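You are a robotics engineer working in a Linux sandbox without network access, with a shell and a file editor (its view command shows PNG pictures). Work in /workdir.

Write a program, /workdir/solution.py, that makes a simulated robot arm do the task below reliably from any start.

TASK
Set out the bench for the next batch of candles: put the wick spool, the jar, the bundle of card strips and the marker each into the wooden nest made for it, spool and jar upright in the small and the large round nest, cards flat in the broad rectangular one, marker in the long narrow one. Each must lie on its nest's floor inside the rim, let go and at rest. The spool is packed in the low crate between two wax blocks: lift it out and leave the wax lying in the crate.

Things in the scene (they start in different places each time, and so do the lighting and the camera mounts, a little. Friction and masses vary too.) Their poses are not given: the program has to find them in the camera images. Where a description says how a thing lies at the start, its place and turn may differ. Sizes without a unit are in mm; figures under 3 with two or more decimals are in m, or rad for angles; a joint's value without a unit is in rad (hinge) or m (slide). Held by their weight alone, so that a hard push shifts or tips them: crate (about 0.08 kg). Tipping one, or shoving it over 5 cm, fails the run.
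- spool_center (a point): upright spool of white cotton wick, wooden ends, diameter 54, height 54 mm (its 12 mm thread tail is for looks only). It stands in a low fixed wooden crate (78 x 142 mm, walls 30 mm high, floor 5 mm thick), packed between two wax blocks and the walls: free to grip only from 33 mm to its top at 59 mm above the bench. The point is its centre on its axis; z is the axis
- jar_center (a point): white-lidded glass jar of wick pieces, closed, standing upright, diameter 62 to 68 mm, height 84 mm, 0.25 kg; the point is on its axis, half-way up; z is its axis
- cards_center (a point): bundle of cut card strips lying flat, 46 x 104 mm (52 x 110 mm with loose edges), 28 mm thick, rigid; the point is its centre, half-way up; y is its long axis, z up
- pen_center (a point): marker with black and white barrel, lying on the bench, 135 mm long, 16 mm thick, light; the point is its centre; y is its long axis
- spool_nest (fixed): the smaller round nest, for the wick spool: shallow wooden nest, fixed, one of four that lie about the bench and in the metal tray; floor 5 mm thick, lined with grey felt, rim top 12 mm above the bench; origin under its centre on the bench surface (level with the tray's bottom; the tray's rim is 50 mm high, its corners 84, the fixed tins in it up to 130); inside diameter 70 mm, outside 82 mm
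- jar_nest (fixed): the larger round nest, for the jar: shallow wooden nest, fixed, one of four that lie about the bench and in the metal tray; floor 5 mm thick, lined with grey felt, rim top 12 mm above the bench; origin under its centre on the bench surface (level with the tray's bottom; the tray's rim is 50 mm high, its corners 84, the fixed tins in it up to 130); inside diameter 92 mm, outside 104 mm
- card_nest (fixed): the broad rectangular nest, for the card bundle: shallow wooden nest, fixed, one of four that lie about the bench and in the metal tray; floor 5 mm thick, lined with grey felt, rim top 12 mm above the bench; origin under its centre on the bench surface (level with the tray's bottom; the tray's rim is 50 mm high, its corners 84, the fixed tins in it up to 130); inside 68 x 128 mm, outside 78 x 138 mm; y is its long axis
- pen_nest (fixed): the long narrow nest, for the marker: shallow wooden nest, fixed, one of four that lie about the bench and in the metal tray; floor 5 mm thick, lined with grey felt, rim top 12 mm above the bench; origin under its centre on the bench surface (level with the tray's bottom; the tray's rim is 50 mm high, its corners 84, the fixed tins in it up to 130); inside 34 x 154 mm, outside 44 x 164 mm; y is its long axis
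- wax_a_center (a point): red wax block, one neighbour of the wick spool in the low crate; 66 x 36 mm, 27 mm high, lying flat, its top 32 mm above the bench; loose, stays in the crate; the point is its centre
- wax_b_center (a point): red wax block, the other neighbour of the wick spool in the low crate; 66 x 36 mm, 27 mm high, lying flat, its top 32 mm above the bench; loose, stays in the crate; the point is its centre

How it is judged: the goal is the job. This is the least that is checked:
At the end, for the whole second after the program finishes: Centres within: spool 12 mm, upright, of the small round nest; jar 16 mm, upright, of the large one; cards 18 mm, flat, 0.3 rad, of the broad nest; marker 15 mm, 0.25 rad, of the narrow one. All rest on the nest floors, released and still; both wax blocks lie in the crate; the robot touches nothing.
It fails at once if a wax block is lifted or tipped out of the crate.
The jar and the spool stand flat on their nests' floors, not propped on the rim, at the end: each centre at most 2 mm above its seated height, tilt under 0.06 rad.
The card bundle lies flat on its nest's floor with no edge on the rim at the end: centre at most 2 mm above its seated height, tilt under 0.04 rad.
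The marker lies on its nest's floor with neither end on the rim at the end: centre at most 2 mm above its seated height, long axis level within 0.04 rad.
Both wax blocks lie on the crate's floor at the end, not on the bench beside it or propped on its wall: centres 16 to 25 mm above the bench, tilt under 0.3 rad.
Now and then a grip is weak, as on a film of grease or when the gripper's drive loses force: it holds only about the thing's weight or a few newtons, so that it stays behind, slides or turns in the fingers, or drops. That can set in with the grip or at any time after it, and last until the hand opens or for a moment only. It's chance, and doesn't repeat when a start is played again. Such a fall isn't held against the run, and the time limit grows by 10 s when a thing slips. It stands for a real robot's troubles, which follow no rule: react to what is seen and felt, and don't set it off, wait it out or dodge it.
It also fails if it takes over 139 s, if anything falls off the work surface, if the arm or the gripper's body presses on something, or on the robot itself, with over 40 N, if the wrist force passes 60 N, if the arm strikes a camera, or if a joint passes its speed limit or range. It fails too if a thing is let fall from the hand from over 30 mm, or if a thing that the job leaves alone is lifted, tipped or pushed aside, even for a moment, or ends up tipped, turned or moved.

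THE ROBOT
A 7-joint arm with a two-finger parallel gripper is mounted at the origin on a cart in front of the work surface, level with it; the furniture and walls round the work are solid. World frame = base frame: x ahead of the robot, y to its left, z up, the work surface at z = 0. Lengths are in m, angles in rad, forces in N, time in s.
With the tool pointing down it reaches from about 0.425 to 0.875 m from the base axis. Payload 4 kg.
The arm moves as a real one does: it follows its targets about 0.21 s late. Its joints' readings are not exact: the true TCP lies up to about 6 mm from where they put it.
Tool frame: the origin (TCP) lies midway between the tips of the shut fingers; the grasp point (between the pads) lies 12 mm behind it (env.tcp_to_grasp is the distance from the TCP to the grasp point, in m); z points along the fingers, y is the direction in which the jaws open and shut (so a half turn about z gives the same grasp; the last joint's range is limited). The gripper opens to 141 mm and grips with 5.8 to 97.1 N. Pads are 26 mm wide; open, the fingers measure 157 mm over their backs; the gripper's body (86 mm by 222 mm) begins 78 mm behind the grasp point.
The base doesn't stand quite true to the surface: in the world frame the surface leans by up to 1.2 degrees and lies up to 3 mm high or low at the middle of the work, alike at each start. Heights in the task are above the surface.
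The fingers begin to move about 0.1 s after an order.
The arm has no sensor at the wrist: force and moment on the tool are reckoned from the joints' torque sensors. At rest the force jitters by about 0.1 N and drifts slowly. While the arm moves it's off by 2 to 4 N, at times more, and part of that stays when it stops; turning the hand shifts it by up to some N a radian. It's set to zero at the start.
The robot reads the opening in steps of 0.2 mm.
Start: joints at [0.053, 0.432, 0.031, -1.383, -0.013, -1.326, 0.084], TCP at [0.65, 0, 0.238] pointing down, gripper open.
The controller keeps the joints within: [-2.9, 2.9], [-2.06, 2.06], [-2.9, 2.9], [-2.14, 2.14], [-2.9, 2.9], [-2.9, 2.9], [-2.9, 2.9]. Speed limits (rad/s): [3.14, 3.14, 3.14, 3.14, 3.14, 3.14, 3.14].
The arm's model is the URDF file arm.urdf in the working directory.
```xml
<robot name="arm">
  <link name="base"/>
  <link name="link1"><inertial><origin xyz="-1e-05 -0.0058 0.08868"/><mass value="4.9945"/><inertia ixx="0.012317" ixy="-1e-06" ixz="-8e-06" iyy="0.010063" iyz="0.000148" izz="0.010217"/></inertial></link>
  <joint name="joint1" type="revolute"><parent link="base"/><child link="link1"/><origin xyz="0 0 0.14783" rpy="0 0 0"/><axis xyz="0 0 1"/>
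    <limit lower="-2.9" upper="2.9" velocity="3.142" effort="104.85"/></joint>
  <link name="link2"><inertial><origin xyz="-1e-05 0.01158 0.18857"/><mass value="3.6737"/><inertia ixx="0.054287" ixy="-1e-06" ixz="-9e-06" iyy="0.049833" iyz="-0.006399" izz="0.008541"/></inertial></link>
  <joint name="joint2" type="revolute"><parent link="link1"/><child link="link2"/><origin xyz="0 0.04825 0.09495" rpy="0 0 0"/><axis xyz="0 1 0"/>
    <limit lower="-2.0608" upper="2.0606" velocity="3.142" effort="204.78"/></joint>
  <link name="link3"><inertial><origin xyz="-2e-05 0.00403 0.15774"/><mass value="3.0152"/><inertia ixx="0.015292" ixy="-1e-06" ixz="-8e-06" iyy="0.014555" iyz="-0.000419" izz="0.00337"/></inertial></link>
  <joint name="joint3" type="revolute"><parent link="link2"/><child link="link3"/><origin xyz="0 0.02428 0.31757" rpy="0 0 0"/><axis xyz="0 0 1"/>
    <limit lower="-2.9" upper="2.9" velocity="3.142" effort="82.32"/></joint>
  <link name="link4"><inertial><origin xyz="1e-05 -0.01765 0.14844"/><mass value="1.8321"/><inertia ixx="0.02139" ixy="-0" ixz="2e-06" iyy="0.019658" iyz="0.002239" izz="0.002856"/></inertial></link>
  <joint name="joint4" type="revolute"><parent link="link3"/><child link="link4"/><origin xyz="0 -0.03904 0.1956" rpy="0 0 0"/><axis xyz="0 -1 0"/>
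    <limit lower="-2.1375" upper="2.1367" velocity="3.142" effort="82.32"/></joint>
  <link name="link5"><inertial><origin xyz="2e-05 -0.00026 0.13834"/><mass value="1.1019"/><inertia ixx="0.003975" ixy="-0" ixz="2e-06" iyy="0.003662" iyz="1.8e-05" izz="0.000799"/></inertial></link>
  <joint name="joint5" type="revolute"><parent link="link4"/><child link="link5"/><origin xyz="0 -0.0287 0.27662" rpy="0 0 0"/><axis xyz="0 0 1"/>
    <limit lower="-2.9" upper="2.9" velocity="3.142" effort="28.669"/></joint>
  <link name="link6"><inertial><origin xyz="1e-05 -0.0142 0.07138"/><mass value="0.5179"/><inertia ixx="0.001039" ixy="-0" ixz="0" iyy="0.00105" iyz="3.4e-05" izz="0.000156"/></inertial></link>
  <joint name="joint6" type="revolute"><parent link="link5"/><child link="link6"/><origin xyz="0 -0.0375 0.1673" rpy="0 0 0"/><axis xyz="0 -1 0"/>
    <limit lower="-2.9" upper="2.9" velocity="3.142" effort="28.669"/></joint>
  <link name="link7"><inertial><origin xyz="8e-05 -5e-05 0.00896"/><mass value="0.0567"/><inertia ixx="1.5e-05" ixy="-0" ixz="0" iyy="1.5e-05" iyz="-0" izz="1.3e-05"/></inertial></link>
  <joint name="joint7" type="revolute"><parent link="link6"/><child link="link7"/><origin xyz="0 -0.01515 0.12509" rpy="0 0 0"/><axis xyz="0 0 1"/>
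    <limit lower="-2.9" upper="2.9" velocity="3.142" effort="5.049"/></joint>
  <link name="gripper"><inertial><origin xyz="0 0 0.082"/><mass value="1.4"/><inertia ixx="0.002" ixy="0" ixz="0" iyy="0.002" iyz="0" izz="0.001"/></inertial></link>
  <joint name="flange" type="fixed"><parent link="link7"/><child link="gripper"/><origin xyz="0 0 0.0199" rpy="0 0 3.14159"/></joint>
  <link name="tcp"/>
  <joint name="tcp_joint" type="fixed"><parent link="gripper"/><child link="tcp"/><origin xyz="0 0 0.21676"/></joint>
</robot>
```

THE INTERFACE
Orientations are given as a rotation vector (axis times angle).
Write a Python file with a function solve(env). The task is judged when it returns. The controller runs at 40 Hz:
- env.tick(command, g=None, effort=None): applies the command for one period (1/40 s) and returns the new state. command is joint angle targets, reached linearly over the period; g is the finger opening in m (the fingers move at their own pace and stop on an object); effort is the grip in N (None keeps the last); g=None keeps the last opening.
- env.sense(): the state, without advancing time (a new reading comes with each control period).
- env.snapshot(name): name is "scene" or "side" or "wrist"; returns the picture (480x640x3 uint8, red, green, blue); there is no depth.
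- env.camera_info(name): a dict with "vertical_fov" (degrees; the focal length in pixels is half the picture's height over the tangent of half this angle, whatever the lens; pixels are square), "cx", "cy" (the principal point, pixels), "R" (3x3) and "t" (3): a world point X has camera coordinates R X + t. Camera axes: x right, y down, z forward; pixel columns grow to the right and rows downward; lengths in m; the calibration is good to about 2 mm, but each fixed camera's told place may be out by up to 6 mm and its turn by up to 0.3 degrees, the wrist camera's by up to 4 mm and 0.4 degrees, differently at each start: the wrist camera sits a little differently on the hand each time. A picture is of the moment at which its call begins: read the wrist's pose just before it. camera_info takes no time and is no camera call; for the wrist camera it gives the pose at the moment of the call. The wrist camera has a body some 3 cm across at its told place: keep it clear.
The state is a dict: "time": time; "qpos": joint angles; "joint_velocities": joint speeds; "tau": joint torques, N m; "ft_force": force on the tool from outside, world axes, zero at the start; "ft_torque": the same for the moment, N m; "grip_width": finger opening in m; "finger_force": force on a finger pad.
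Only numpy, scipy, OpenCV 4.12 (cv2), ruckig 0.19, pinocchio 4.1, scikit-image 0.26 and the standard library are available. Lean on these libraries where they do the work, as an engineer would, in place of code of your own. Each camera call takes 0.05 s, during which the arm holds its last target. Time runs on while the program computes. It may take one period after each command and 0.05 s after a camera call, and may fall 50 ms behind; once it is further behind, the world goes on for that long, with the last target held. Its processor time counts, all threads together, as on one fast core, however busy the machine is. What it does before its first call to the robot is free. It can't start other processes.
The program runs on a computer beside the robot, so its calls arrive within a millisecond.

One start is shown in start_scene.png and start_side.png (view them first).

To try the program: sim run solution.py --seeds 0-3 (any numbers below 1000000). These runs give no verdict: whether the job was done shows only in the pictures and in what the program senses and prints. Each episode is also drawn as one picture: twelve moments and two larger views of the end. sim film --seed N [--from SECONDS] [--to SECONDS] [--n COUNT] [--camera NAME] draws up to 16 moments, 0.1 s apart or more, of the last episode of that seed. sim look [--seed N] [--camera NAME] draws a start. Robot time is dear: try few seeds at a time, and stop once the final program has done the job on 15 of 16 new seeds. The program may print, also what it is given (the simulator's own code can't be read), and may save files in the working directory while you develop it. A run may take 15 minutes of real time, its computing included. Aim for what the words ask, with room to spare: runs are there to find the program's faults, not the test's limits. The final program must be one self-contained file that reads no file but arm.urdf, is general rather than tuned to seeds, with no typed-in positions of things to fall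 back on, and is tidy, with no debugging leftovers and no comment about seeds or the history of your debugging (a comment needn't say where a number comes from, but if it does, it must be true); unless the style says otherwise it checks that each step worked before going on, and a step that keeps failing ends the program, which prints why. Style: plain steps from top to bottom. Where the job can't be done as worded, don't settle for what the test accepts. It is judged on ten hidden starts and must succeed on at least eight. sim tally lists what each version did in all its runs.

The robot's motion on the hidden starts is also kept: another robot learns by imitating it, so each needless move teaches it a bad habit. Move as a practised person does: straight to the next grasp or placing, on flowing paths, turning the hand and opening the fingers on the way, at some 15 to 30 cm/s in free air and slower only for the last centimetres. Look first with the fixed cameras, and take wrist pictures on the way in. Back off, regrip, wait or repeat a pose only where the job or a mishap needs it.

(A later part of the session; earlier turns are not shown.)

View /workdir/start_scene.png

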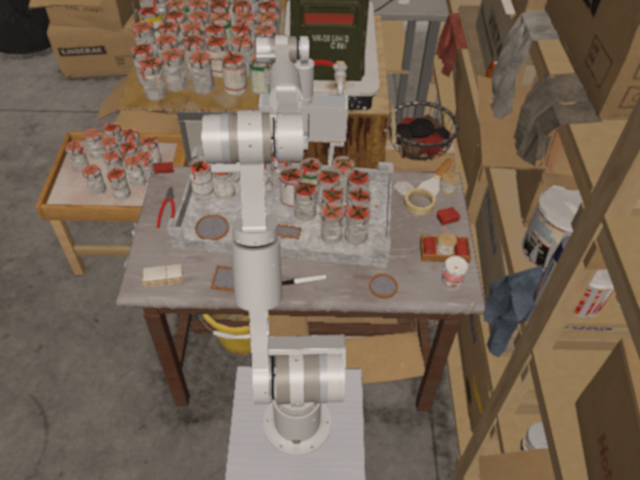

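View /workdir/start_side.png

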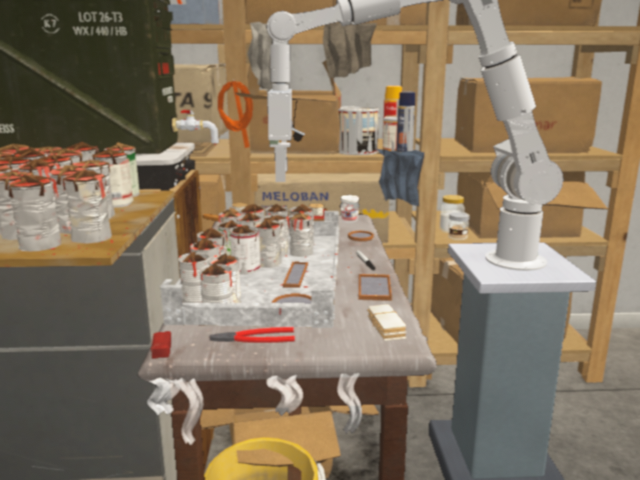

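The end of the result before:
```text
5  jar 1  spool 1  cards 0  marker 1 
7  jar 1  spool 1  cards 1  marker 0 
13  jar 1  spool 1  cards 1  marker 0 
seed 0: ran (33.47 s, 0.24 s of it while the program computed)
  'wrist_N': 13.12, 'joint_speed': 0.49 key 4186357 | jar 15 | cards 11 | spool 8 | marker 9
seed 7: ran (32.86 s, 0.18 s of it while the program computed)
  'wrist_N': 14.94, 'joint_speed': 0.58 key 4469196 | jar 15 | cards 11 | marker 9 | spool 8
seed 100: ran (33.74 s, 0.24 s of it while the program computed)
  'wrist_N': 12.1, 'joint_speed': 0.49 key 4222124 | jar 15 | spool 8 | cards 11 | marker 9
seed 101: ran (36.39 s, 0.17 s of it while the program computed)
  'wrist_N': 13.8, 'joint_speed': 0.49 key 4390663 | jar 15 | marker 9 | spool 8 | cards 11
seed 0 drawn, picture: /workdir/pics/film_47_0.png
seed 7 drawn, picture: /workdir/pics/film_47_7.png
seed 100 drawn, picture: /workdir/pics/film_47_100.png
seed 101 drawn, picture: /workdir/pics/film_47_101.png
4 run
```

View /workdir/pics/film_47_101.png

```bash
cd /workdir; cat > dev/plot.py <<'E'
import sys,pickle,cv2,numpy as np
S,L=pickle.load(open(f'dev/data/run_{sys.argv[1]}.pkl','rb'))
im=np.full((1100,1900,3),255,'u1');t=L[:,0];X=t/t[-1]*1880+10
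def line(x,y,c):cv2.polylines(im,[np.c_[x,y].astype(np.int32)],False,c,1,cv2.LINE_AA)
v=np.linalg.norm(np.diff(L[:,5:8],axis=0),axis=1)/np.diff(t)
for k in (0,.1,.2,.3):line(X[[0,-1]],[300-k*800]*2,(200,200,200))
line(X[1:],300-v*800,(255,0,0));line(X,300-L[:,7]*800,(0,0,255))
line(X,450-L[:,13]*5,(0,150,0));line(X,450-L[:,12]*1000,(0,0,0));line(X,520-L[:,11]*4,(255,0,255))
for s in S:line([s['s']['time']/t[-1]*1880+10]*2,[300,310],(0,0,0))
line(950-L[:,6]*1800,1080-L[:,7]*1800,(0,0,255))
cv2.imwrite('dev/m0.png',im)
E
python dev/plot.py 4390663
```

View /workdir/dev/m0.png

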